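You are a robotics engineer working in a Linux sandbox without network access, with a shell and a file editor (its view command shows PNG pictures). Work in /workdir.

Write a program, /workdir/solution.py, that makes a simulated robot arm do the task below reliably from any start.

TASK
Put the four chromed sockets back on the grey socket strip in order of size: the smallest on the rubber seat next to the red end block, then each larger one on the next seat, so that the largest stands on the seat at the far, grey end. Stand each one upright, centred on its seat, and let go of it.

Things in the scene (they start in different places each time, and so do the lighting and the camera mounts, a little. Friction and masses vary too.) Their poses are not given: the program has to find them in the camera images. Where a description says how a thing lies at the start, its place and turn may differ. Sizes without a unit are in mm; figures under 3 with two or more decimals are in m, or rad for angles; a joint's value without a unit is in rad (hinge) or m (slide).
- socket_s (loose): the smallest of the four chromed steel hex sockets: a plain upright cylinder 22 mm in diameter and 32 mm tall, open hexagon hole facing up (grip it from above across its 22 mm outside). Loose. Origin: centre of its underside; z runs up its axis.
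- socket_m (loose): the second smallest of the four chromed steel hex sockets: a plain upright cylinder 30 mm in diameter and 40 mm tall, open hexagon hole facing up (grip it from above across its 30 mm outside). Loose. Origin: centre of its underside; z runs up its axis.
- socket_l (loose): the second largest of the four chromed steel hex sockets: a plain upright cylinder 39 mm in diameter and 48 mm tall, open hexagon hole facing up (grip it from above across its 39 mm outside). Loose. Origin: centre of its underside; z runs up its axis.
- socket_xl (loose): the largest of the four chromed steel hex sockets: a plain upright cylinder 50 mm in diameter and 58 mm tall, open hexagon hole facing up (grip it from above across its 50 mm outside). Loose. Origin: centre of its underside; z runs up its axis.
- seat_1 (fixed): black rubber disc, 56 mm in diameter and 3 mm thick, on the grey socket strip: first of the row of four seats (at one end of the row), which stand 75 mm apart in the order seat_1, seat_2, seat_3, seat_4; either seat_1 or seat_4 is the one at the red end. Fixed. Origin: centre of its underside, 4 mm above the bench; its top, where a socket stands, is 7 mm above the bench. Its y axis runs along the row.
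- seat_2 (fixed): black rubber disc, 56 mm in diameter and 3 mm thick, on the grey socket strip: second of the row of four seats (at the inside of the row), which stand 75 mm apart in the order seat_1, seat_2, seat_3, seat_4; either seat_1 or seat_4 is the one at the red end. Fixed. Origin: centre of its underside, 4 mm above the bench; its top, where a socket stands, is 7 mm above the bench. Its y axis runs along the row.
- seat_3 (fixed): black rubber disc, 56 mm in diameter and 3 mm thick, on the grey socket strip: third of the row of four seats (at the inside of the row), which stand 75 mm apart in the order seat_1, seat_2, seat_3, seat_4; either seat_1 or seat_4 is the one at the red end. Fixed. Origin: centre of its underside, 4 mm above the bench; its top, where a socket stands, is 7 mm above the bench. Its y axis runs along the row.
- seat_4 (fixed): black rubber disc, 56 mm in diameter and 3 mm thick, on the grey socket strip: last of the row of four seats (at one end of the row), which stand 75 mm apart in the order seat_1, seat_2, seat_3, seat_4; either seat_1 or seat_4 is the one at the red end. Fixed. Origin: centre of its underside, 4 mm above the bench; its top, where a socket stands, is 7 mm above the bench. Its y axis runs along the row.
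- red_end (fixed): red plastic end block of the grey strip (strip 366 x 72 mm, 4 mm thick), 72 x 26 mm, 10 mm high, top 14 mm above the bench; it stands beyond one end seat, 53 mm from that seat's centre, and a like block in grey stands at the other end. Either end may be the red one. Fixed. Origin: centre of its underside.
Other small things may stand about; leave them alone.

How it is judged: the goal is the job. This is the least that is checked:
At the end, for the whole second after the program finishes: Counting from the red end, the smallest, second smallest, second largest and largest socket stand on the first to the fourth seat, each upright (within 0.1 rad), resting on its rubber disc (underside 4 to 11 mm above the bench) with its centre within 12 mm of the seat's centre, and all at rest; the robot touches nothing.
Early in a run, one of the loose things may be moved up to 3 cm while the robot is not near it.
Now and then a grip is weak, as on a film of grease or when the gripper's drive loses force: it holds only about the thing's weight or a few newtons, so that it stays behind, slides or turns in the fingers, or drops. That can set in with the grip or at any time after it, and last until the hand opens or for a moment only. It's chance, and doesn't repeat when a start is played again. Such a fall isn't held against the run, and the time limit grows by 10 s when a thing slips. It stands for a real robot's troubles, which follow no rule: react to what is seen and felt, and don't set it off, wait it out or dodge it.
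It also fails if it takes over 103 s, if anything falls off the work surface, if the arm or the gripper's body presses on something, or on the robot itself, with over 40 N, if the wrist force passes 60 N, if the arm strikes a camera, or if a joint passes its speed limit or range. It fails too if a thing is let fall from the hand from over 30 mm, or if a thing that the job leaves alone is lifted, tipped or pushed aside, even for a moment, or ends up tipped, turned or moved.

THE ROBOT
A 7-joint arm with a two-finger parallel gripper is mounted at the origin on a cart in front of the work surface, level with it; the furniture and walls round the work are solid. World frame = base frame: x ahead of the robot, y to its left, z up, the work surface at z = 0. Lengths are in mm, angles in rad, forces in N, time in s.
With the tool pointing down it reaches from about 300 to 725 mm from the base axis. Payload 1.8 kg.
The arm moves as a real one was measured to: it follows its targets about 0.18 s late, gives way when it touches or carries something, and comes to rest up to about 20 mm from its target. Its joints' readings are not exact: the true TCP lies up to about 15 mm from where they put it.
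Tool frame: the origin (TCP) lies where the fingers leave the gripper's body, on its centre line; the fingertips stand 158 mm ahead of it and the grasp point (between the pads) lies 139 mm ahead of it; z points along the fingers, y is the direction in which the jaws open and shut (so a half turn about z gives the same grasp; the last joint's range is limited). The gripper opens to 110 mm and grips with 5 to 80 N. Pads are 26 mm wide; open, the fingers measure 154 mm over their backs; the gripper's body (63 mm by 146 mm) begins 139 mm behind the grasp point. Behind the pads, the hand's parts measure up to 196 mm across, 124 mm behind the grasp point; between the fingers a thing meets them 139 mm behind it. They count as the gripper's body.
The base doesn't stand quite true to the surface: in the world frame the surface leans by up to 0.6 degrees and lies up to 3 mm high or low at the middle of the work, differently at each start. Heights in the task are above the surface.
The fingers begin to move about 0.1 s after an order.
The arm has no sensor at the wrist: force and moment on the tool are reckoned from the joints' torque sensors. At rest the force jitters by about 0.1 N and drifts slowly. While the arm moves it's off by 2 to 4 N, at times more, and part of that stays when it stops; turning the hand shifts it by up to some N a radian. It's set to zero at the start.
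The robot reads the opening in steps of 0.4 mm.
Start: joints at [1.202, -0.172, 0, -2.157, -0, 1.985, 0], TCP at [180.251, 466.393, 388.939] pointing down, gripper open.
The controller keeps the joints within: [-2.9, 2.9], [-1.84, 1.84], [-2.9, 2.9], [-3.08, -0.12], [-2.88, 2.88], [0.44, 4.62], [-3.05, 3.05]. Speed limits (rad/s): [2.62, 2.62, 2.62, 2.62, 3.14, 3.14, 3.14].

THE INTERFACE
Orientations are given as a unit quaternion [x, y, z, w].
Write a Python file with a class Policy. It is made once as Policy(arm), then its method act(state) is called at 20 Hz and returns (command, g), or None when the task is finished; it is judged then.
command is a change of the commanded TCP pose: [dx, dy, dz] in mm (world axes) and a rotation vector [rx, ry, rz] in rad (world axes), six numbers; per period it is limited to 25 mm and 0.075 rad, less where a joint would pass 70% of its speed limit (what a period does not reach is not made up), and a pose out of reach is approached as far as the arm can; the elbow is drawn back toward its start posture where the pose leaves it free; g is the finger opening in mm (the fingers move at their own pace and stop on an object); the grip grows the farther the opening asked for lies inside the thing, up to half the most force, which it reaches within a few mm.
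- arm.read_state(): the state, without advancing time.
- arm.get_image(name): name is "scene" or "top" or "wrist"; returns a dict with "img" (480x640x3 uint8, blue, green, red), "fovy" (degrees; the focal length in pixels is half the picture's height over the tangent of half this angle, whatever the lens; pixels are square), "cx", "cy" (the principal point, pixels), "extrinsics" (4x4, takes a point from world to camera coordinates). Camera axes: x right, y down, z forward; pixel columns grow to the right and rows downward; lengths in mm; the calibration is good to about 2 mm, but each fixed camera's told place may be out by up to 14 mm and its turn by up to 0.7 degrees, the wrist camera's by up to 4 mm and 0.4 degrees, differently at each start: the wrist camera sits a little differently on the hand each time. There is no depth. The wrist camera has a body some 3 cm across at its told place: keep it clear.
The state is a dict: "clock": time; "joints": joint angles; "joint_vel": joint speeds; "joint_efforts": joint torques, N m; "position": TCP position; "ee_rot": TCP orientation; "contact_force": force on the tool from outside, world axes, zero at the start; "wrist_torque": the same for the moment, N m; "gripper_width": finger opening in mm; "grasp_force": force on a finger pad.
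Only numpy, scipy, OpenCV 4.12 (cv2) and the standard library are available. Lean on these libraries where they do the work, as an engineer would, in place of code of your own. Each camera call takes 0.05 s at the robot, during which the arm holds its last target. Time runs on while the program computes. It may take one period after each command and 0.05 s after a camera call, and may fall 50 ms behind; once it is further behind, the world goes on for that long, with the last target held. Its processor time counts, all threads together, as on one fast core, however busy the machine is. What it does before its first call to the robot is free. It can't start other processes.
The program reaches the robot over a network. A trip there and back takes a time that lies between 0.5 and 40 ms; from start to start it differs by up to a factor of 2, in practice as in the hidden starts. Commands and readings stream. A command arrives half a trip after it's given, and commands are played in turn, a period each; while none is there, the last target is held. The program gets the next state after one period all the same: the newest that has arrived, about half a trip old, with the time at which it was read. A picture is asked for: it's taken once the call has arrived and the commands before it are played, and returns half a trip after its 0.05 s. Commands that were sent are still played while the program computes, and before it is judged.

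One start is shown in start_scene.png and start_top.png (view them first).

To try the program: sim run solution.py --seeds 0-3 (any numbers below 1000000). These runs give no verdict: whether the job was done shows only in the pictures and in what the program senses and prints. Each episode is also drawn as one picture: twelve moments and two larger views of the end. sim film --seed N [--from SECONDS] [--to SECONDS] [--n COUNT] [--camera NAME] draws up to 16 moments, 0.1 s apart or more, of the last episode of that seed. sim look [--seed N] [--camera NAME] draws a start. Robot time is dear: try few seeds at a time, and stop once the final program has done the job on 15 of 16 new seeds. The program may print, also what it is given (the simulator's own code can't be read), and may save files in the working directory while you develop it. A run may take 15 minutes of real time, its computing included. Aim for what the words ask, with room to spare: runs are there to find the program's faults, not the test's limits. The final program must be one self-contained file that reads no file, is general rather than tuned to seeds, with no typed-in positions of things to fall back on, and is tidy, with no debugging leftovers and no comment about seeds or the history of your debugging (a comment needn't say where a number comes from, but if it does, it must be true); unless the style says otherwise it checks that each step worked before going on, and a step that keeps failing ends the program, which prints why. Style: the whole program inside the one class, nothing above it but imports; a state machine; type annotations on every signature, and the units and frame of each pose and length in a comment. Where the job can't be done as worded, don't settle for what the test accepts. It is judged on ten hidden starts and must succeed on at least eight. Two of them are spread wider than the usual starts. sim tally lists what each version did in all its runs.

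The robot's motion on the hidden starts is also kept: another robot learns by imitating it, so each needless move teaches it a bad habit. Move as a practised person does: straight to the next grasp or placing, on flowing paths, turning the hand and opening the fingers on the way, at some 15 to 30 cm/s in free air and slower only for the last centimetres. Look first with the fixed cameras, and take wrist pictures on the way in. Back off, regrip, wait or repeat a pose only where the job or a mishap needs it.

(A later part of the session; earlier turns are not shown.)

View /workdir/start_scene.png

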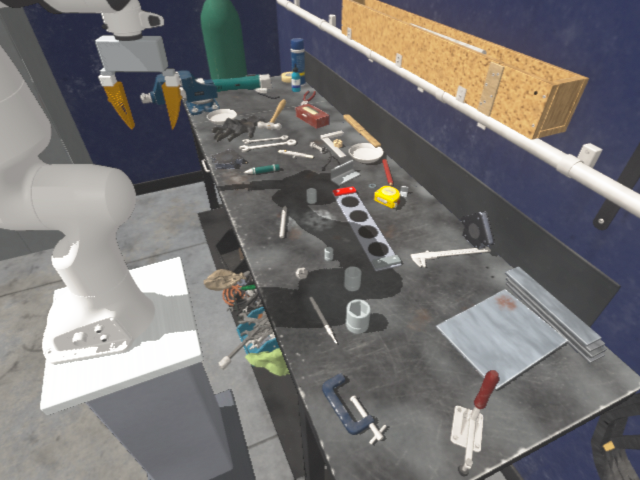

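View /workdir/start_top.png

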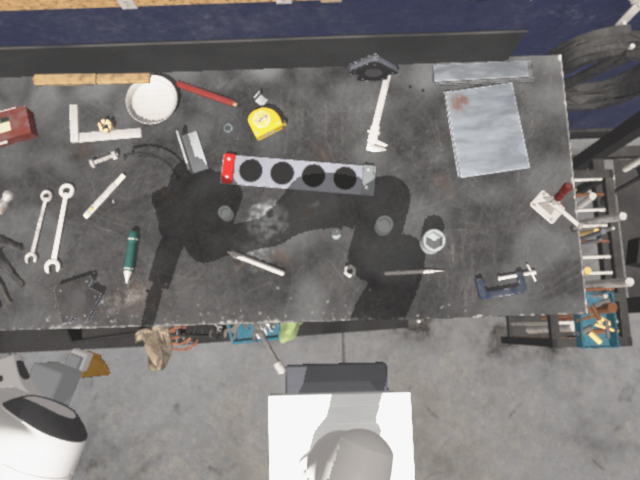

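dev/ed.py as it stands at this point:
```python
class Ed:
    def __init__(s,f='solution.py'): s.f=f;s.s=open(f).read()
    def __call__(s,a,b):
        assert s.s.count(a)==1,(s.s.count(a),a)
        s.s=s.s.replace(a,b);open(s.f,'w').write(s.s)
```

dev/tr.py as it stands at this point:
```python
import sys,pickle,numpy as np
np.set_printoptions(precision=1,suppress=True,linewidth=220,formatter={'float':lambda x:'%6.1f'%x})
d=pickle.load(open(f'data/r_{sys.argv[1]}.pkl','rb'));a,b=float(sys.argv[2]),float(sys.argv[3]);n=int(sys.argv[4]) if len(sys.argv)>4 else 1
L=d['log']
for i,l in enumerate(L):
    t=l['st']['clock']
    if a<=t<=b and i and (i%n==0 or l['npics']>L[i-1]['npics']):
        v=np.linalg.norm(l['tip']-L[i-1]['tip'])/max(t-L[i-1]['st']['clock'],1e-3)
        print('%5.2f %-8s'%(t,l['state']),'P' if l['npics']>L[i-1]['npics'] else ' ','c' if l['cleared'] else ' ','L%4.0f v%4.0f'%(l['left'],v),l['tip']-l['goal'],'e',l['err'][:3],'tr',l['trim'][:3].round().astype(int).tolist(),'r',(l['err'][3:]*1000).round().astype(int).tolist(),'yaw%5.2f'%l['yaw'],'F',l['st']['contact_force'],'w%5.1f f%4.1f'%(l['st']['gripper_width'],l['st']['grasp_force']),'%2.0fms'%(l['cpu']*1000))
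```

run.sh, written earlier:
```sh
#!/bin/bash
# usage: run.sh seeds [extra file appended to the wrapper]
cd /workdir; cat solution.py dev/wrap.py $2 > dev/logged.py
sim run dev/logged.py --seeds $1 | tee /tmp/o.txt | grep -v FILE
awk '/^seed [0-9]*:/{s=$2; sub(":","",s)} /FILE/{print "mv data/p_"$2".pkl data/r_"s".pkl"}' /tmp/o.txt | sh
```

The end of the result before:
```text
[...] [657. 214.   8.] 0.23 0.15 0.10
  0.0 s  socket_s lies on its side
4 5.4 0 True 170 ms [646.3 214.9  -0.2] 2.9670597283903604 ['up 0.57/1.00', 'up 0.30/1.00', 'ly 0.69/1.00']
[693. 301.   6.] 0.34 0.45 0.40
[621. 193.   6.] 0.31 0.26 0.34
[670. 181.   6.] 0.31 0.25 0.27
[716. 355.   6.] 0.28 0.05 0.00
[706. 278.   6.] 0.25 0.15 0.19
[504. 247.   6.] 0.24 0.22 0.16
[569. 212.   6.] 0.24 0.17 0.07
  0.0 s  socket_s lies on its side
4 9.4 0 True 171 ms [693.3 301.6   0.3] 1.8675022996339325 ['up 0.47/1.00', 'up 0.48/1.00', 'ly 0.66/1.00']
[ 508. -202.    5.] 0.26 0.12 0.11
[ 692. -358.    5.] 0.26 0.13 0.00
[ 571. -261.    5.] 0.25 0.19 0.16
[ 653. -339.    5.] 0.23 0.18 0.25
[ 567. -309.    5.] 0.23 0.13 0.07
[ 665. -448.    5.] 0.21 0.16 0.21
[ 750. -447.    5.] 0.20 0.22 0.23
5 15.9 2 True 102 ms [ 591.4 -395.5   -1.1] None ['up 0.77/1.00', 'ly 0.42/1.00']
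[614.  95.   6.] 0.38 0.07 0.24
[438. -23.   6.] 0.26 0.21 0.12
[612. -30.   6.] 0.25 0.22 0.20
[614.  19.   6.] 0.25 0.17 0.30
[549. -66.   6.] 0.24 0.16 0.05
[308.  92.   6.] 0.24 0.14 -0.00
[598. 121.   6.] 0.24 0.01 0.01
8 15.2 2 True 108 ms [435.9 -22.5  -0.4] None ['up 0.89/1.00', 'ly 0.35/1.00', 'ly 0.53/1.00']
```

```bash
cd /workdir && export OMP_NUM_THREADS=1; python - <<'E'
import sys;sys.path.insert(0,'dev')
from ed import Ed
r=Ed()
r('''            print(lead.place.round(),'%.2f %.2f %.2f'%(boxes[:,row,column].max(),lead.support,before.support))
            lead.support -= 0.7 * max(before.support, 0)  # what the map shows too has not just fallen there
            leads.append(lead)
''','''            if lead.support - max(before.support, 0) > 0.19:  # what the map shows too has not just fallen there
                leads.append(lead)
''')
r=Ed('dev/wrap.py')
r("def _fit_cylinder(s,view,place,radius,height,slack):\n        o=super()._fit_cylinder(view,place,radius,height,slack);s._fits.append((len(s._a.pics)-1,(radius,height),","def _fit_cylinder(s,view,place,radius,height,slack,hd=None):\n        o=super()._fit_cylinder(view,place,radius,height,slack,hd);s._fits.append((len(s._a.pics)-1,(radius,height,hd),")
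r("s.clock>75","s.clock>110");r("yaw=s.yaw,","yaw=s.yaw,lean=s.lean,")
r=Ed('dev/tr.py');r("'yaw%5.2f'%l['yaw']","'yaw%5.2f %5.2f'%(l['yaw'],l['lean'])")
E
cat > dev/drop.py <<'E'

_Logged=Policy
class Policy(_Logged):
    """Fault injection: lets sockets slide out once in mid-carry."""
    _JOBS=(0,1,2,3)
    def act(s,st):
        o=super().act(st)
        if o is None: return o
        d=s.__dict__.setdefault('_drops',{})
        if s.state==s._carry and s.job in s._JOBS and s.job not in d and s.move.left<s.move.arc[-1]*(.62,.5,.7,.55)[s.job]:
            d[s.job]=s.clock;print('%5.1f inject'%s.clock,s.job,s.tip.round(),s.velocity[:3].round())
        if s.job in d and s.clock<d[s.job]+.15: return o[0],2*s.RADII[s.job]+.5
        return o
E
(cat dev/drop.py; echo "    def _groove_ahead(s,*a): return super()._groove_ahead(*a)!=(s.job==0)") > dev/drop_flip.py
dev/run.sh 11 dev/drop_flip.py
```

```text
seed 11: ran (40.04 s, 0.6 s of it while the program computed)
  peaks (forces smoothed over 0.04 s; joint_speed as a share of its limit): {'wrist_N': 9.8, 'joint_speed': 0.38}
  printed:
      4.0 inject 0 [453. 166.  74.] [  70. -197.    9.]
      4.5 s  socket_s slipped out of the fingers
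      5.5 s  socket_s lies on its side
     12.6 s  the fingers did not close on socket_s
     14.0 s  socket_s lies on its side
     19.1 s  the fingers did not close on socket_s
     20.6 s  socket_s lies on its side
     25.6 s  the fingers did not close on socket_s
     27.1 s  socket_s lies on its side
     32.2 s  the fingers did not close on socket_s
     33.6 s  socket_s lies on its side
     38.7 s  giving up: the fingers did not close on socket_s
seed 11 drawn, picture: /workdir/pics/film_35_11.png
1 run
```

```bash
cd /workdir && export OMP_NUM_THREADS=1; python dev/tr.py 11 4.4 13.2 2; sim film --seed 11 --from 9.6 --to 13 --n 16 --camera wrist
```

```text
 4.41 _carry   P   L 168 v 208 [ -87.0  175.7   47.0] e [  -0.3   -0.4   -1.3] tr [0, -1, -1] r [3, 4, 0] yaw 0.72  0.00 F [  -0.9   -0.4    0.9] w 12.1 f 0.0 33ms
 4.53 _search    c L  61 v 134 [  20.1   -4.4  -27.0] e [  13.1  -21.5   -0.1] tr [0, -1, -1] r [4, 3, 0] yaw 0.72  0.00 F [   0.4    1.7    1.4] w  4.5 f 0.0  1ms
 4.63 _search    c L  51 v 115 [  25.1  -14.8  -27.7] e [   8.1  -11.1    0.6] tr [0, -1, -1] r [4, 3, 0] yaw 0.72  0.00 F [  -1.0    2.0    2.4] w  4.2 f 0.0  1ms
 4.73 _search    c L  36 v 103 [  29.8  -24.8  -27.2] e [   3.4   -1.1    1.1] tr [0, 0, -1] r [3, 1, 2] yaw 0.72  0.00 F [   0.6   -1.1   -0.7] w 21.2 f 0.0  2ms
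 4.83 _search    c L  22 v  60 [  32.8  -29.3  -23.2] e [   0.2    3.5    1.5] tr [0, 0, -1] r [3, -2, 8] yaw 0.72  0.00 F [  -0.7    0.4   -0.2] w 45.7 f 0.0  2ms
 4.93 _search    c L  11 v  99 [  32.7  -24.5  -16.4] e [  -1.9    0.5    2.8] tr [0, 0, -1] r [-1, -3, 2] yaw 0.72  0.00 F [   0.3   -0.9   -0.8] w 52.5 f 0.0  2ms
 5.03 _search    c L   3 v 132 [  28.1  -15.1   -9.3] e [  -3.2   -4.4    2.4] tr [0, -1, -1] r [-3, -2, -3] yaw 0.72  0.00 F [  -0.1    0.1    0.5] w 85.4 f 0.0  1ms
 5.13 _search    c L   0 v 121 [  20.5   -7.0   -3.6] e [  -3.1   -6.5    0.5] tr [0, -1, -1] r [-3, -1, -3] yaw 0.72  0.00 F [  -1.8   -0.3    0.8] w107.0 f 0.0  1ms
 5.23 _search    c L  -0 v  95 [  12.2   -2.5   -0.4] e [  -2.0   -5.5   -0.9] tr [0, -1, -1] r [-4, 1, -4] yaw 0.72  0.00 F [  -0.5    0.1    0.2] w109.6 f 0.0  1ms
 5.33 _search    c L  -0 v  65 [   5.1   -1.0    0.8] e [  -0.1   -2.9   -1.3] tr [0, -1, -1] r [-5, 1, -4] yaw 0.72  0.00 F [  -2.3   -0.3   -0.4] w110.0 f 0.0  1ms
 5.43 _search    c L  -0 v  30 [   1.4   -0.6    1.1] e [   0.9   -1.1   -1.3] tr [0, -1, -1] r [-5, 0, -3] yaw 0.72  0.00 F [  -1.7   -0.9    1.3] w110.0 f 0.0  1ms
 5.53 _reach   P   L 109 v  13 [  12.5  -17.2   96.6] e [   0.5   -1.1   -0.9] tr [0, -2, -1] r [-4, -1, -2] yaw 0.70  0.00 F [  -1.4   -0.9    0.7] w110.0 f 0.0 121ms
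 5.72 _reach   P   L 105 v   7 [  12.0  -15.9   96.3] e [  -0.0   -1.9   -0.9] tr [0, -2, -1] r [-3, -1, -3] yaw 0.68  0.00 F [  -0.6   -1.1    1.0] w110.0 f 0.0 68ms
 5.84 _reach       L  99 v   3 [  12.0  -16.2   96.2] e [  -0.3   -1.1   -0.9] tr [0, -2, -1] r [-3, -1, -1] yaw 0.64  0.00 F [  -0.3   -1.8    0.8] w110.0 f 0.0  1ms
 5.94 _reach       L  82 v   9 [  11.5  -16.0   95.9] e [  -0.5   -0.4   -0.6] tr [0, -2, -1] r [-2, -1, 2] yaw 0.53  0.00 F [   0.6   -2.5    1.9] w107.0 f 0.0  1ms
 6.04 _reach       L  62 v  52 [   9.3  -13.2   94.7] e [  -0.5    0.0    0.1] tr [0, -2, -1] r [-1, -4, 11] yaw 0.41  0.00 F [  -0.2   -1.4    0.5] w 74.5 f 0.0  1ms
 6.14 _reach   P   L  47 v  95 [   7.1   -7.4   93.0] e [  -1.0   -1.4   -0.8] tr [0, -2, -1] r [-1, -1, 15] yaw 0.29  0.00 F [  -1.3    0.9    2.3] w 45.4 f 0.0 68ms
 6.33 _reach       L  39 v 134 [   0.6   -1.3   72.6] e [   1.5   -1.7   -2.5] tr [0, -2, -1] r [2, 4, -14] yaw 0.17  0.00 F [  -1.1    0.1    1.0] w 40.1 f 0.0  1ms
 6.42 _reach       L  36 v 112 [  -1.2   -2.3   61.2] e [   2.5    0.5   -1.4] tr [0, -2, -1] r [2, -1, -17] yaw 0.05  0.00 F [  -1.3    1.0    1.8] w 40.1 f 0.0  1ms
 6.53 _reach       L  36 v 103 [   0.3   -2.9   50.8] e [   0.5    2.0   -0.7] tr [0, -1, -1] r [2, -1, 0] yaw-0.07  0.00 F [  -1.2    0.6    1.2] w 40.1 f 0.0  1ms
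 6.62 _reach       L  36 v  79 [   0.8   -2.4   42.3] e [  -0.4    1.9    0.8] tr [0, -1, -1] r [4, -2, -1] yaw-0.19  0.00 F [  -2.4    2.8    0.2] w 40.1 f 0.0  1ms
 6.72 _reach       L  36 v  48 [   0.1   -0.3   37.2] e [   0.1    0.0    2.0] tr [0, -1, -1] r [5, -5, -7] yaw-0.31  0.00 F [  -1.1    1.4   -1.2] w 40.1 f 0.0  2ms
 6.83 _reach       L  36 v   9 [  -0.0    0.9   35.7] e [   0.1   -1.0    1.7] tr [0, -2, -1] r [4, -4, -7] yaw-0.40  0.00 F [  -1.3    3.4   -0.9] w 40.1 f 0.0  1ms
 6.92 _reach     c L  34 v  16 [   0.5   -0.2   35.7] e [  -0.5    0.2    0.8] tr [0, -1, -1] r [3, -3, -8] yaw-0.47  0.00 F [  -0.7    2.9    1.0] w 40.1 f 0.0  1ms
 7.03 _reach     c L  25 v  11 [   0.8   -1.6   35.7] e [  -0.7    1.6    0.5] tr [0, -1, -1] r [3, -3, -11] yaw-0.51  0.00 F [  -2.8    3.2    1.7] w 40.1 f 0.0  2ms
 7.12 _reach     c L  13 v   8 [   1.0   -1.5   35.5] e [  -0.9    1.4   -0.3] tr [0, -1, -1] r [3, -2, -15] yaw-0.52  0.00 F [  -2.3    1.9    1.4] w 40.1 f 0.0  1ms
 7.22 _reach     c L   5 v  37 [   1.1   -0.1   33.1] e [  -1.1    0.1   -2.3] tr [0, -1, -1] r [1, 3, -19] yaw-0.52  0.00 F [  -2.8    2.1    1.4] w 40.1 f 0.0  2ms
 7.33 _reach     c L   1 v  81 [   0.4    0.8   26.2] e [  -0.4   -0.8   -3.3] tr [0, -1, -1] r [0, 5, -17] yaw-0.52  0.00 F [  -1.4    2.8    2.1] w 40.1 f 0.0  1ms
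 7.42 _grip      c L  -0 v 101 [  -0.5    0.1   16.4] e [   0.5   -0.1   -2.1] tr [0, -1, -2] r [2, 1, -12] yaw-0.52  0.00 F [  -2.2    0.8    2.4] w 40.1 f 0.0  1ms
 7.53 _grip      c L  -0 v  89 [  -0.6   -1.3    7.2] e [   0.6    1.3    0.3] tr [0, -1, -2] r [4, -1, -7] yaw-0.52  0.00 F [  -1.5    1.4   -0.2] w 40.1 f 0.0  1ms
 7.62 _grip      c L  -0 v  53 [  -0.7   -2.1    0.9] e [   0.7    2.1    2.5] tr [0, -1, -2] r [5, -3, -5] yaw-0.52  0.00 F [  -1.4    1.1    0.6] w 23.1 f 0.0  1ms
 7.72 _carry       L 277 v  15 [-114.0  175.4   -8.2] e [  -0.4    1.8    0.7] tr [0, -1, -2] r [5, -1, -5] yaw-0.52  0.00 F [  -1.8    1.9    0.3] w 18.9 f40.0  1ms
 7.83 _carry       L 264 v   1 [-114.1  175.5   -8.3] e [  -0.3    1.7    0.2] tr [0, -1, -2] r [4, -1, -6] yaw-0.54  0.00 F [  -1.4    1.1    1.4] w 18.9 f40.0  1ms
 7.92 _carry       L 244 v   9 [-113.9  175.6   -7.9] e [  -0.5    1.5    1.9] tr [-1, -1, -1] r [4, 0, -4] yaw-0.60  0.00 F [  -1.6    1.8   -0.1] w 18.9 f40.0  1ms
 8.03 _carry       L 217 v  52 [-113.7  176.3   -4.2] e [  -0.5    0.6    5.1] tr [-1, -1, -1] r [2, 0, 3] yaw-0.71  0.00 F [  -2.5    1.8   -1.7] w 18.9 f40.0  1ms
 8.07 _carry   P   L 203 v  91 [-112.0  173.0   -3.5] e [   0.3   -0.1    6.3] tr [0, -1, -1] r [1, -3, 8] yaw-0.77  0.00 F [  -1.9    2.7   -1.9] w 18.1 f24.4 17ms
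 8.20 _carry       L 190 v 166 [-107.3  168.8   16.3] e [   0.3   -3.1    4.1] tr [-1, -1, -1] r [-2, -6, 14] yaw-0.83  0.00 F [  -2.4    3.6   -1.2] w 18.9 f15.5  1ms
 8.30 _carry       L 163 v 198 [ -98.4  159.9   32.8] e [  -3.1   -2.7   -1.9] tr [-1, -1, -1] r [-5, 6, 3] yaw-0.95  0.00 F [  -1.5    2.7    0.5] w 18.9 f15.5  1ms
 8.40 _carry       L 136 v 181 [ -91.2  146.7   42.9] e [  -2.5   -1.7   -5.1] tr [-1, -1, -2] r [-6, 10, 8] yaw-1.07  0.00 F [  -1.9    4.0    1.5] w 18.9 f15.5  1ms
 8.50 _carry       L 112 v 203 [ -83.5  129.1   46.6] e [   0.8   -1.0   -4.6] tr [-1, -1, -2] r [-4, 9, 10] yaw-1.19  0.00 F [  -1.1    3.1   -0.2] w 18.9 f15.5  2ms
 8.60 _carry       L  90 v 238 [ -72.5  108.9   47.1] e [   2.5   -0.5   -3.0] tr [-1, -1, -2] r [1, 7, 2] yaw-1.31  0.00 F [  -1.2    3.3    0.4] w 18.9 f15.5  1ms
 8.70 _carry       L  70 v 245 [ -59.1   88.3   46.5] e [   2.2   -0.3   -1.4] tr [0, -1, -2] r [4, 4, -1] yaw-1.43  0.00 F [  -1.9    3.5    0.5] w 18.9 f15.5  1ms
 8.80 _carry       L  53 v 237 [ -45.4   68.8   45.8] e [   1.2   -0.4   -0.2] tr [0, -2, -2] r [3, 2, -1] yaw-1.54  0.00 F [  -0.1    4.5    0.2] w 18.9 f15.5  1ms
 8.85 _carry   P   L  46 v 231 [ -40.0   63.3   45.3] e [   0.7   -0.2    0.3] tr [0, -1, -2] r [3, 1, -2] yaw-1.59  0.00 F [   0.2    4.0    1.3] w 18.9 f15.5 19ms
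 8.98 _carry       L  39 v 209 [ -25.0   39.9   43.8] e [   0.1    0.8    1.0] tr [0, -1, -2] r [5, 1, -6] yaw-1.63  0.00 F [  -0.8    1.8    1.1] w 18.9 f15.5  1ms
 9.08 _carry     c L  27 v 121 [ -17.5   28.1   41.8] e [   0.0    1.1    1.9] tr [0, -1, -2] r [7, 0, -22] yaw-1.68  0.00 F [  -0.2    4.4    1.2] w 18.9 f15.5  1ms
 9.18 _carry     c L  17 v 107 [ -11.5   19.7   39.2] e [   0.4   -0.9    1.5] tr [0, -2, -2] r [3, 0, -11] yaw-1.70  0.00 F [  -0.4    3.1    1.4] w 18.9 f15.5  2ms
 9.28 _carry     c L  10 v 107 [  -6.8   11.1   34.8] e [   0.7   -0.8   -0.1] tr [0, -2, -2] r [3, -1, -6] yaw-1.71  0.00 F [   1.3    4.1    0.7] w 18.9 f15.5  1ms
 9.38 _carry     c L   6 v 104 [  -4.5    4.2   27.5] e [   1.7    0.8   -0.8] tr [0, -1, -2] r [3, -6, -11] yaw-1.71  0.00 F [   0.1    4.6    2.0] w 18.9 f15.5  1ms
 9.48 _carry     c L   3 v 100 [  -2.4   -0.5   18.7] e [   1.1    2.8    0.2] tr [0, -1, -2] r [4, -4, -9] yaw-1.71  0.00 F [  -0.3    2.6   -0.1] w 18.9 f15.5  1ms
 9.58 _carry     c L  -1 v  77 [  -1.8   -1.9   10.5] e [   1.3    2.8    2.0] tr [0, -1, -1] r [6, -4, -4] yaw-1.71  0.00 F [   0.9    3.3    0.1] w 18.9 f15.5  0ms
 9.68 _carry     c L  -4 v  54 [  -1.9   -0.3    4.9] e [   1.7    0.7    2.7] tr [0, -1, -1] r [4, -6, -3] yaw-1.71  0.00 F [   1.0    4.5    1.4] w 18.9 f15.5  2ms
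 9.78 _carry     c L  -8 v  36 [  -1.0    1.1    1.3] e [   0.9   -0.9    2.2] tr [0, -1, -1] r [2, -4, -6] yaw-1.72  0.00 F [   0.3    5.9    2.5] w 18.9 f15.5  1ms
 9.88 _carry     c L -11 v  32 [  -0.3    0.2   -1.7] e [   0.3   -0.2    1.3] tr [0, -1, -1] r [0, -2, -6] yaw-1.72  0.00 F [  -1.8    5.0    2.5] w 18.9 f15.5  2ms
 9.98 _carry     c L -15 v  27 [  -0.4   -1.2   -4.4] e [   0.4    1.2    0.5] tr [0, -1, -1] r [0, -2, -2] yaw-1.72  0.00 F [  -2.7    4.2    3.5] w 18.9 f15.5  1ms
10.08 _carry     c L -18 v  18 [  -0.3   -0.8   -6.2] e [   0.3    0.8   -1.3] tr [0, -1, -1] r [-1, -2, 1] yaw-1.72  0.00 F [  -2.1    4.4    3.9] w 18.9 f15.5  2ms
10.18 _release     L   0 v  14 [   0.4   -0.1   -0.4] e [  -0.4    0.1    0.4] tr [0, -1, -1] r [-3, -1, 0] yaw-1.72  0.00 F [  -1.6    3.1    8.8] w 19.3 f16.0  2ms
10.28 _release     L   0 v   6 [   1.2    0.2   -0.4] e [  -1.2   -0.2    0.4] tr [0, -1, -1] r [-4, 2, 0] yaw-1.72  0.00 F [  -0.7    4.0    8.2] w 22.3 f 2.4  0ms
10.38 _lean        L  26 v   3 [   1.4    0.4  -15.7] e [  -1.4   -0.4    0.1] tr [0, -1, -1] r [-6, 2, 0] yaw-1.72  0.01 F [  -1.2    4.7    6.2] w 37.4 f 1.6  1ms
10.48 _lean        L  15 v   5 [   1.3    0.3  -15.7] e [  -1.3   -0.3    0.4] tr [0, -1, -1] r [-5, 2, -1] yaw-1.72  0.08 F [  -1.1    5.7    5.8] w 39.7 f 1.7  2ms
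10.58 _lean        L   9 v  15 [   1.2    0.6  -14.7] e [  -1.2   -0.6    1.7] tr [0, -1, -1] r [0, 1, 1] yaw-1.72  0.17 F [   0.4    4.1    1.4] w 40.1 f 0.1  0ms
10.68 _lean        L   8 v  56 [   0.0    3.3  -11.6] e [  -0.0   -3.3    4.5] tr [0, -2, -1] r [-1, -3, 9] yaw-1.72  0.26 F [   1.2    4.0    0.2] w 40.1 f 0.0  1ms
10.78 _lean        L   8 v  70 [  -1.5    4.9   -5.5] e [   1.5   -4.9    4.8] tr [0, -2, -1] r [-6, -7, 8] yaw-1.72  0.35 F [   0.2    3.6   -0.1] w 40.1 f 0.0  1ms
10.88 _lean        L   8 v  96 [  -1.9   -0.1    2.0] e [   1.9    0.1    1.8] tr [0, -1, -1] r [2, -8, 6] yaw-1.72  0.43 F [   0.0    2.5    2.2] w 40.1 f 0.0  2ms
10.98 _lean        L   8 v  66 [  -2.5   -4.7    8.1] e [   2.5    4.7   -1.8] tr [1, -1, -1] r [11, -6, 8] yaw-1.72  0.53 F [   1.6    1.4    1.3] w 40.1 f 0.0  2ms
11.08 _lean        L   8 v  30 [  -4.4   -4.5   11.1] e [   4.4    4.5   -3.9] tr [1, -1, -1] r [14, -7, 8] yaw-1.72  0.62 F [   0.4    0.9    2.2] w 40.1 f 0.0  1ms
11.18 _lean        L   8 v  24 [  -5.0   -2.4   10.7] e [   5.0    2.4   -3.0] tr [1, -1, -1] r [16, -10, 5] yaw-1.72  0.70 F [  -0.5    1.9    1.5] w 40.1 f 0.0  1ms
11.28 _lean        L   8 v  30 [  -4.0   -0.9    8.5] e [   4.0    0.9   -0.6] tr [1, -1, -1] r [18, -12, 3] yaw-1.72  0.75 F [   1.6   -0.0    1.8] w 40.1 f 0.0  2ms
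11.38 _lean      c L   6 v  25 [  -2.9   -0.8    6.2] e [   2.9    0.8    1.8] tr [1, -1, -1] r [18, -12, 2] yaw-1.72  0.77 F [   0.3    1.6    0.6] w 40.1 f 0.0  1ms
11.48 _lean      c L   1 v  41 [  -1.9   -3.3    3.8] e [   1.9    3.3    4.2] tr [2, 0, -1] r [19, -10, 3] yaw-1.72  0.78 F [   0.3   -1.1    0.9] w 40.1 f 0.0  1ms
11.58 _lean      c L  -0 v  37 [  -0.7   -5.8    1.1] e [   0.7    5.8    6.0] tr [2, 0, 0] r [18, -7, 6] yaw-1.72  0.78 F [  -1.0   -0.9   -0.3] w 40.1 f 0.0  1ms
11.68 _lean      c L  -0 v  29 [   0.3   -5.3   -1.5] e [  -0.3    5.3    6.0] tr [1, 0, 0] r [13, -3, 6] yaw-1.72  0.78 F [  -0.2   -0.3    0.8] w 40.1 f 0.0  1ms
11.78 _lean      c L  -0 v  31 [   1.0   -2.6   -2.9] e [  -1.0    2.6    5.2] tr [1, 0, 0] r [7, -2, 5] yaw-1.72  0.79 F [  -0.4   -0.1    1.8] w 40.1 f 0.0  3ms
11.88 _lean      c L  -0 v  16 [   1.5   -0.8   -3.0] e [  -1.5    0.8    4.0] tr [1, 0, 1] r [6, -1, 4] yaw-1.72  0.79 F [   0.5   -0.8    0.7] w 40.1 f 0.0  1ms
11.98 _grip      c L  -0 v  12 [   1.8   -0.3   -2.0] e [  -1.8    0.3    2.4] tr [1, 0, 1] r [5, 0, 4] yaw-1.72  0.79 F [   0.9   -0.5    1.9] w 40.1 f 0.0  2ms
12.08 _grip      c L  -0 v  10 [   1.9   -0.7   -1.2] e [  -1.9    0.7    1.3] tr [1, 0, 1] r [3, 1, 6] yaw-1.72  0.79 F [   0.5   -0.1    2.0] w 37.0 f 0.0  2ms
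12.18 _grip      c L  -0 v  15 [   1.8   -0.8   -0.2] e [  -1.8    0.8    0.3] tr [1, 0, 1] r [1, 1, 7] yaw-1.72  0.79 F [  -2.7   -2.2    8.2] w 11.0 f29.1  2ms
12.28 _grip      c L  -0 v   9 [   2.0   -0.7    1.2] e [  -2.0    0.7   -1.1] tr [1, 0, 1] r [-2, 3, 8] yaw-1.72  0.79 F [  -0.3   -0.8    2.0] w  5.3 f26.3  2ms
12.38 _grip      c L  -0 v   8 [   2.4   -0.2    1.6] e [  -2.4    0.2   -1.6] tr [1, 0, 1] r [-4, 4, 8] yaw-1.72  0.79 F [   0.3   -1.7    1.9] w  4.9 f25.0  1ms
12.48 _grip      c L  -0 v   8 [   2.7    0.3    2.1] e [  -2.7   -0.3   -2.1] tr [1, 0, 1] r [-5, 5, 7] yaw-1.72  0.79 F [   0.1   -0.9    1.4] w  4.5 f24.7  1ms
12.58 _grip      c L  -0 v   7 [   2.9    0.8    2.6] e [  -2.9   -0.8   -2.6] tr [1, 0, 1] r [-6, 6, 7] yaw-1.72  0.79 F [   0.6   -1.0    0.2] w  4.5 f24.3  1ms
12.68 _search    c L  79 v   5 [   0.7  -13.6  -77.1] e [   0.2    0.5    0.5] tr [1, 0, 1] r [-7, 7, 5] yaw-1.72  0.79 F [   0.3   -1.1   -0.9] w  4.5 f24.2  2ms
12.78 _search    c L  66 v   6 [   0.5  -13.3  -76.8] e [   0.5    0.2    0.4] tr [1, 0, 1] r [-7, 8, 2] yaw-1.72  0.75 F [   0.4   -1.1   -0.6] w  7.9 f12.3  2ms
12.88 _search    c L  47 v  12 [   0.3  -12.8  -76.3] e [   0.6   -0.4    2.3] tr [1, 0, 1] r [-4, 4, -2] yaw-1.72  0.67 F [   0.4   -0.1   -0.8] w 38.6 f 0.0  1ms
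12.98 _search    c L  31 v  55 [   0.4  -12.8  -72.3] e [   0.6   -0.4    5.4] tr [1, 0, 1] r [-6, -4, -5] yaw-1.72  0.58 F [   0.4    0.6   -3.1] w 48.8 f 0.0  1ms
13.08 _search    c L  18 v 120 [   2.7  -17.1  -63.1] e [  -1.8    4.0    8.5] tr [1, 1, 2] r [-5, -7, -2] yaw-1.72  0.49 F [  -0.1    0.1   -0.7] w 49.9 f 0.0  2ms
13.18 _search    c L   8 v 171 [   5.3  -19.6  -47.8] e [  -4.4    6.7    7.7] tr [1, 1, 2] r [-2, -6, 0] yaw-1.72  0.40 F [   0.2   -2.5    0.6] w 49.9 f 0.0  1ms
picture: /workdir/pics/part_2_11.png
```

View /workdir/pics/part_2_11.png

```bash
cd /workdir && export OMP_NUM_THREADS=1; python - <<'E'
import pickle,numpy as np
np.set_printoptions(precision=1,suppress=True,linewidth=200)
d=pickle.load(open('data/r_11.pkl','rb'));L=d['log']
for a,b in zip(L,L[1:]):
    if a['state']!=b['state']: print('%.1f'%b['st']['clock'],b['state'],b['tip'],'off',b['off'],'held',b['held'],'w %.1f f %.1f'%(b['st']['gripper_width'],b['st']['grasp_force']),b['st']['contact_force'],b['st']['joints'])
for p in d['pics'][3:12]: print('%.1f'%p['clock'],p['sockets'][0],p['seats'][0],p.get('match'))
E
python dev/again.py 11
```

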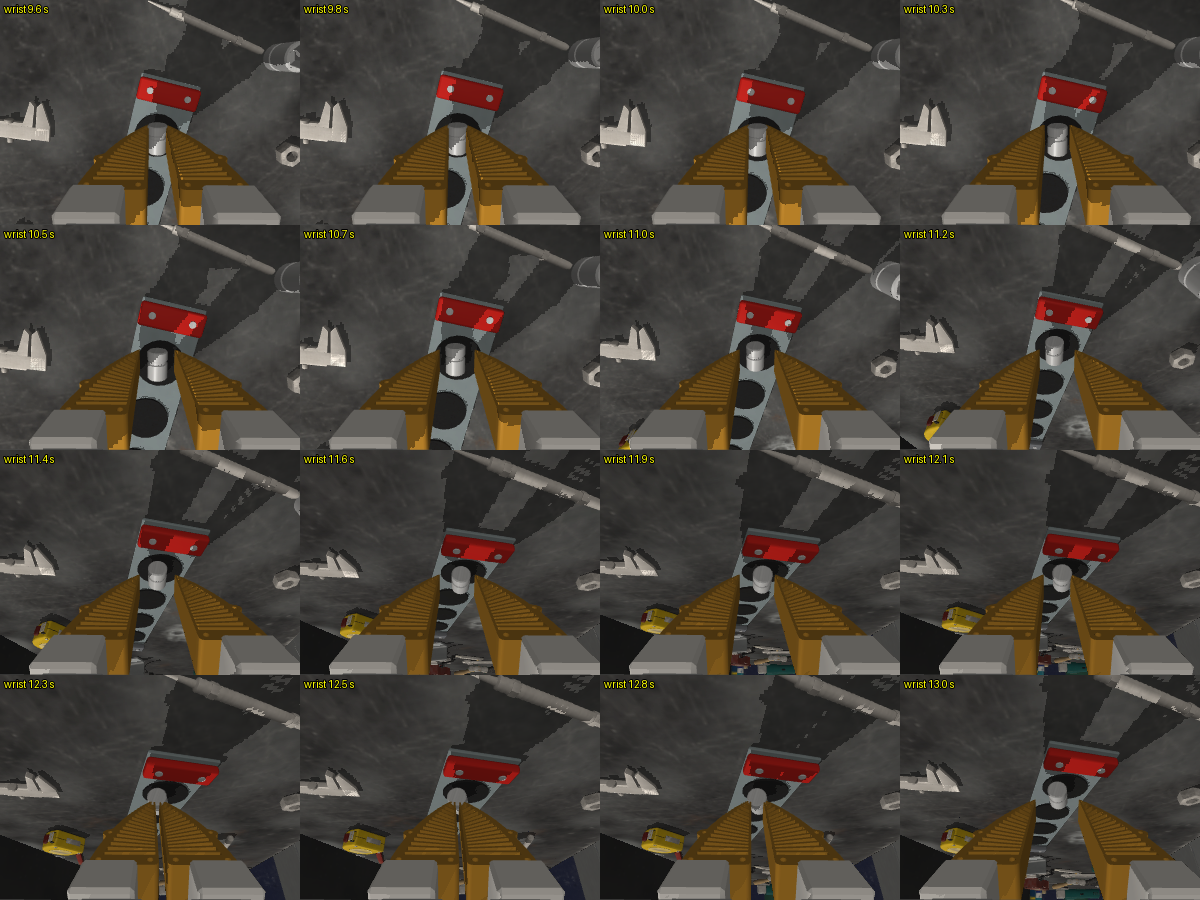

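```text
3.0 _grip [430.8 203.2  28.9] off [28.3 -6.2  4.3] held [0. 0. 0.] w 49.9 f 0.0 [-0.5 -0.8  1.8] [ 0.8  0.1 -0.3 -2.5  0.   2.5 -0.5]
3.2 _carry [429.4 205.4  19.5] off [28.3 -6.2  4.3] held [  0.    0.  173.2] w 17.8 f 40.2 [-2.7 -1.4  6.8] [ 0.7  0.1 -0.3 -2.5  0.   2.5 -0.5]
4.5 _search [504.8  69.   73.6] off [22.2 -9.7  0.6] held [  5.7  -1.8 177.7] w 4.5 f 0.0 [0.4 1.7 1.4] [ 0.5  0.  -0.3 -2.3  0.   2.4 -0.6]
5.5 _reach [485.1  73.8 101.5] off [22.5 -8.7  2. ] held [  5.7  -1.8 177.7] w 110.0 f 0.0 [-1.4 -0.9  0.7] [ 0.4 -0.1 -0.2 -2.4 -0.   2.3 -0.6]
7.4 _grip [471.6  92.   19.1] off [22.3 -7.5  0.2] held [  5.7  -1.8 177.7] w 40.1 f 0.0 [-2.2  0.8  2.4] [ 0.3  0.1 -0.1 -2.5  0.   2.6  0.7]
7.7 _carry [471.8  90.    3.1] off [22.3 -7.5  0.2] held [  0.    0.  162.5] w 18.9 f 40.0 [-0.6  2.2  2.5] [ 0.3  0.1 -0.1 -2.5  0.   2.6  0.7]
10.1 _release [585.5 -86.3   8.4] off [21.4 -8.3  4.1] held [  0.    0.  162.5] w 18.9 f 16.3 [-2.   4.   6.7] [ 0.   0.4 -0.2 -2.1  0.1  2.4  1.5]
10.3 _lean [586.9 -85.6   8.2] off [21.4 -8.3  4.1] held [  0.    0.  162.5] w 32.9 f 1.9 [-1.2  4.4  6.9] [ 0.   0.4 -0.2 -2.1  0.1  2.4  1.5]
11.9 _grip [587.2 -86.3  21.4] off [21.4 -8.3  4.1] held [  0.    0.  162.5] w 40.1 f 0.0 [ 0.4 -0.3  1.3] [-0.6  0.6  0.1 -1.8  0.7  2.   0.8]
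12.6 _search [588.4 -84.9  26.8] off [21.4 -8.3  4.1] held [  0.    0.  162.5] w 4.5 f 24.3 [ 0.1 -0.6  0. ] [-0.6  0.6  0.1 -1.8  0.7  2.   0.8]
14.0 _reach [587.4 -66.  104. ] off [20.5 -9.3  6. ] held [  0.    0.  162.5] w 110.0 f 0.0 [0.8 4.6 0.7] [-0.3  0.2  0.1 -2.   0.   2.2  1.6]
15.2 _grip [593.1 -83.6  33.4] off [20.9 -8.7  6.5] held [  0.    0.  162.5] w 40.1 f 0.0 [0.8 4.7 1. ] [-0.2  0.4  0.1 -2.  -0.   2.4  1.5]
15.4 _carry [594.4 -83.3  19.9] off [20.9 -8.7  6.5] held [  0.    0.  165.1] w 14.4 f 40.2 [-3.8  5.3  9.3] [-0.2  0.4  0.1 -2.  -0.   2.4  1.5]
16.6 _release [584.6 -85.9  20.2] off [20.9 -6.9  5.1] held [  0.    0.  165.1] w 13.6 f 40.2 [-2.8  4.   7.8] [-0.2  0.4  0.1 -2.1 -0.   2.4  1.6]
16.8 _lean [584.7 -85.8  20.3] off [20.9 -6.9  5.1] held [  0.    0.  165.1] w 29.9 f 0.0 [ 0.5  3.4 -0.1] [-0.2  0.4  0.1 -2.1 -0.   2.4  1.6]
18.4 _grip [586.3 -84.6  22.7] off [20.9 -6.9  5.1] held [  0.    0.  165.1] w 40.1 f 0.0 [ 0.5 -1.3  0.5] [-0.7  0.6  0.2 -1.8  0.7  2.   0.8]
19.1 _search [585.8 -84.8  25.7] off [20.9 -6.9  5.1] held [  0.    0.  165.1] w 4.5 f 3.7 [ 0.3 -1.9  5.6] [-0.7  0.6  0.2 -1.8  0.7  2.   0.8]
20.6 _reach [586.1 -65.2 104.6] off [20.5 -9.3  6.1] held [  0.    0.  165.1] w 110.0 f 0.0 [-0.6  3.4  2.2] [-0.3  0.2  0.2 -2.  -0.   2.2  1.6]
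21.7 _grip [579.4 -86.1  33.2] off [20.3 -8.6  6.9] held [  0.    0.  165.1] w 40.1 f 0.0 [0.4 4.4 1.2] [-0.3  0.3  0.1 -2.1 -0.1  2.4  1.5]
22.0 _carry [579.8 -86.4  19.5] off [20.3 -8.6  6.9] held [  0.    0.  164.3] w 14.7 f 40.0 [-5.1  5.3  8.5] [-0.3  0.3  0.1 -2.1 -0.1  2.4  1.5]
23.1 _release [584.3 -85.2  19.8] off [20.5 -6.5  5.4] held [  0.    0.  164.3] w 14.0 f 40.3 [-3.6  4.3 12.8] [-0.2  0.4  0.1 -2.1 -0.   2.4  1.6]
23.3 _lean [584.5 -85.1  20. ] off [20.5 -6.5  5.4] held [  0.    0.  164.3] w 29.9 f 0.0 [0.9 2.2 0.9] [-0.2  0.4  0.1 -2.1 -0.   2.4  1.6]
24.9 _grip [586.  -84.2  23.2] off [20.5 -6.5  5.4] held [  0.    0.  164.3] w 40.1 f 0.0 [-1.  -1.3 -0.6] [-0.7  0.6  0.2 -1.8  0.7  2.   0.8]
25.6 _search [587.4 -84.9  27.7] off [20.5 -6.5  5.4] held [  0.    0.  164.3] w 4.2 f 1.2 [-0.1 -2.4  3.4] [-0.7  0.6  0.2 -1.8  0.7  2.   0.8]
27.1 _reach [586.  -65.  105.5] off [20.8 -9.2  4.4] held [  0.    0.  164.3] w 110.0 f 0.0 [0.3 4.3 1.3] [-0.3  0.2  0.2 -2.  -0.   2.2  1.6]
28.3 _grip [581.4 -84.1  31. ] off [20.6 -9.2  5.6] held [  0.    0.  164.3] w 40.1 f 0.0 [-0.3  3.3  1.8] [-0.3  0.3  0.1 -2.1 -0.1  2.4  1.5]
28.5 _carry [581.9 -84.9  18.6] off [20.6 -9.2  5.6] held [  0.    0.  164.1] w 15.5 f 40.1 [-5.5  6.7  7.4] [-0.3  0.3  0.1 -2.1 -0.1  2.4  1.5]
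29.6 _release [584.7 -85.4  18.8] off [20.7 -6.3  6.1] held [  0.    0.  164.1] w 15.5 f 40.0 [-3.5  3.4  8.8] [-0.2  0.4  0.1 -2.1 -0.   2.4  1.6]
29.8 _lean [584.8 -85.4  18.9] off [20.7 -6.3  6.1] held [  0.    0.  164.1] w 31.0 f 0.0 [0.3 3.  1.8] [-0.2  0.4  0.1 -2.1 -0.   2.4  1.6]
31.4 _grip [586.2 -83.8  23.9] off [20.7 -6.3  6.1] held [  0.    0.  164.1] w 40.1 f 0.0 [-1.4  0.4  1. ] [-0.7  0.6  0.2 -1.8  0.7  2.   0.8]
32.2 _search [586.3 -83.5  28.2] off [20.7 -6.3  6.1] held [  0.    0.  164.1] w 4.2 f 1.2 [ 0.  -1.3  3.1] [-0.7  0.6  0.2 -1.8  0.7  2.   0.8]
33.6 _reach [586.2 -64.7 106. ] off [21.2 -9.5  5.2] held [  0.    0.  164.1] w 110.0 f 0.0 [1.4 3.4 0.2] [-0.3  0.2  0.2 -2.  -0.   2.2  1.6]
34.8 _grip [578.5 -83.6  33.4] off [20.1 -9.   6.6] held [  0.    0.  164.1] w 40.1 f 0.0 [1.  4.8 2.7] [-0.3  0.3  0.1 -2.1 -0.1  2.4  1.6]
35.1 _carry [578.8 -84.6  19.6] off [20.1 -9.   6.6] held [  0.    0.  164.5] w 14.7 f 40.2 [-3.6  5.7  9.1] [-0.3  0.3  0.1 -2.1 -0.1  2.4  1.6]
36.2 _release [585. -85.  20.] off [21.2 -6.7  4.8] held [  0.    0.  164.5] w 14.0 f 40.3 [-3.   3.1  9. ] [-0.2  0.4  0.1 -2.1 -0.   2.4  1.6]
36.4 _lean [585.2 -85.   20.2] off [21.2 -6.7  4.8] held [  0.    0.  164.5] w 29.9 f 0.0 [ 1.1  2.9 -0.2] [-0.2  0.4  0.1 -2.1 -0.   2.4  1.6]
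38.0 _grip [586.8 -84.3  22.7] off [21.2 -6.7  4.8] held [  0.    0.  164.5] w 40.1 f 0.0 [-1.3 -1.4  2.2] [-0.7  0.6  0.2 -1.8  0.7  2.   0.8]
38.7 None [585.8 -84.5  25.5] off [21.2 -6.7  4.8] held [  0.    0.  164.5] w 4.5 f 18.1 [-1.3 -0.3  1.1] [-0.7  0.6  0.2 -1.8  0.7  2.   0.8]
1.8 [397. 230.   0.] [563.1 -73.1   7. ] [28.4 -4.8  4.3]
2.2 [425.1 225.5   4.3] [591.5 -77.9  11.3] [28.3 -6.2  4.3]
3.6 [430.1 203.4   4.3] [591.4 -79.3  11.3] [22.8 -5.8  2.7]
4.2 [424.6 203.8   3.2] [585.9 -78.9  10.2] [ 23.6 -10.1   0.6]
4.3 [425.4 199.5   1.4] [586.7 -83.2   8.4] [ 23.4 -10.2   0.7]
4.4 [425.2 199.4   0.9] [586.9 -88.1   7.9] [22.2 -9.7  0.5]
5.5 [496.   83.3   0.6] [586.3 -87.3   7.5] [22.5 -8.7  2.5]
5.7 [472.6  91.    0.9] [586.6 -86.3   8.9] [22.6 -8.8  2.9]
6.1 [472.9  91.    1.3] [586.7 -86.4   9.5] [22.3 -7.5 -0.9]
  0.0 s  socket_s lies on its side
11 5.5 0 True 116 ms [472.6  91.   -1.1] 2.6179938779914944 ['up 0.51/1.00', 'up 0.47/1.00', 'ly 0.74/1.00']
  0.0 s  socket_s lies on its side
11 14.0 0 True 110 ms [592.7 -84.7   6.3] 1.5184364492350666 ['up 0.53/1.00', 'up 0.43/1.00', 'ly 0.83/1.00']
  0.0 s  socket_s lies on its side
11 20.6 0 True 110 ms [579.2 -87.    6.5] 1.5184364492350666 ['up 0.57/1.00', 'up 0.44/1.00', 'ly 0.80/1.00']
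  0.0 s  socket_s lies on its side
11 27.1 0 True 107 ms [580.9 -85.3   7. ] 1.5184364492350666 ['up 0.60/1.00', 'up 0.47/1.00', 'ly 0.78/1.00']
  0.0 s  socket_s lies on its side
11 33.6 0 True 106 ms [578.1 -84.7   6.6] 1.4486232791552935 ['up 0.48/1.00', 'up 0.45/1.00', 'ly 0.77/1.00']
```

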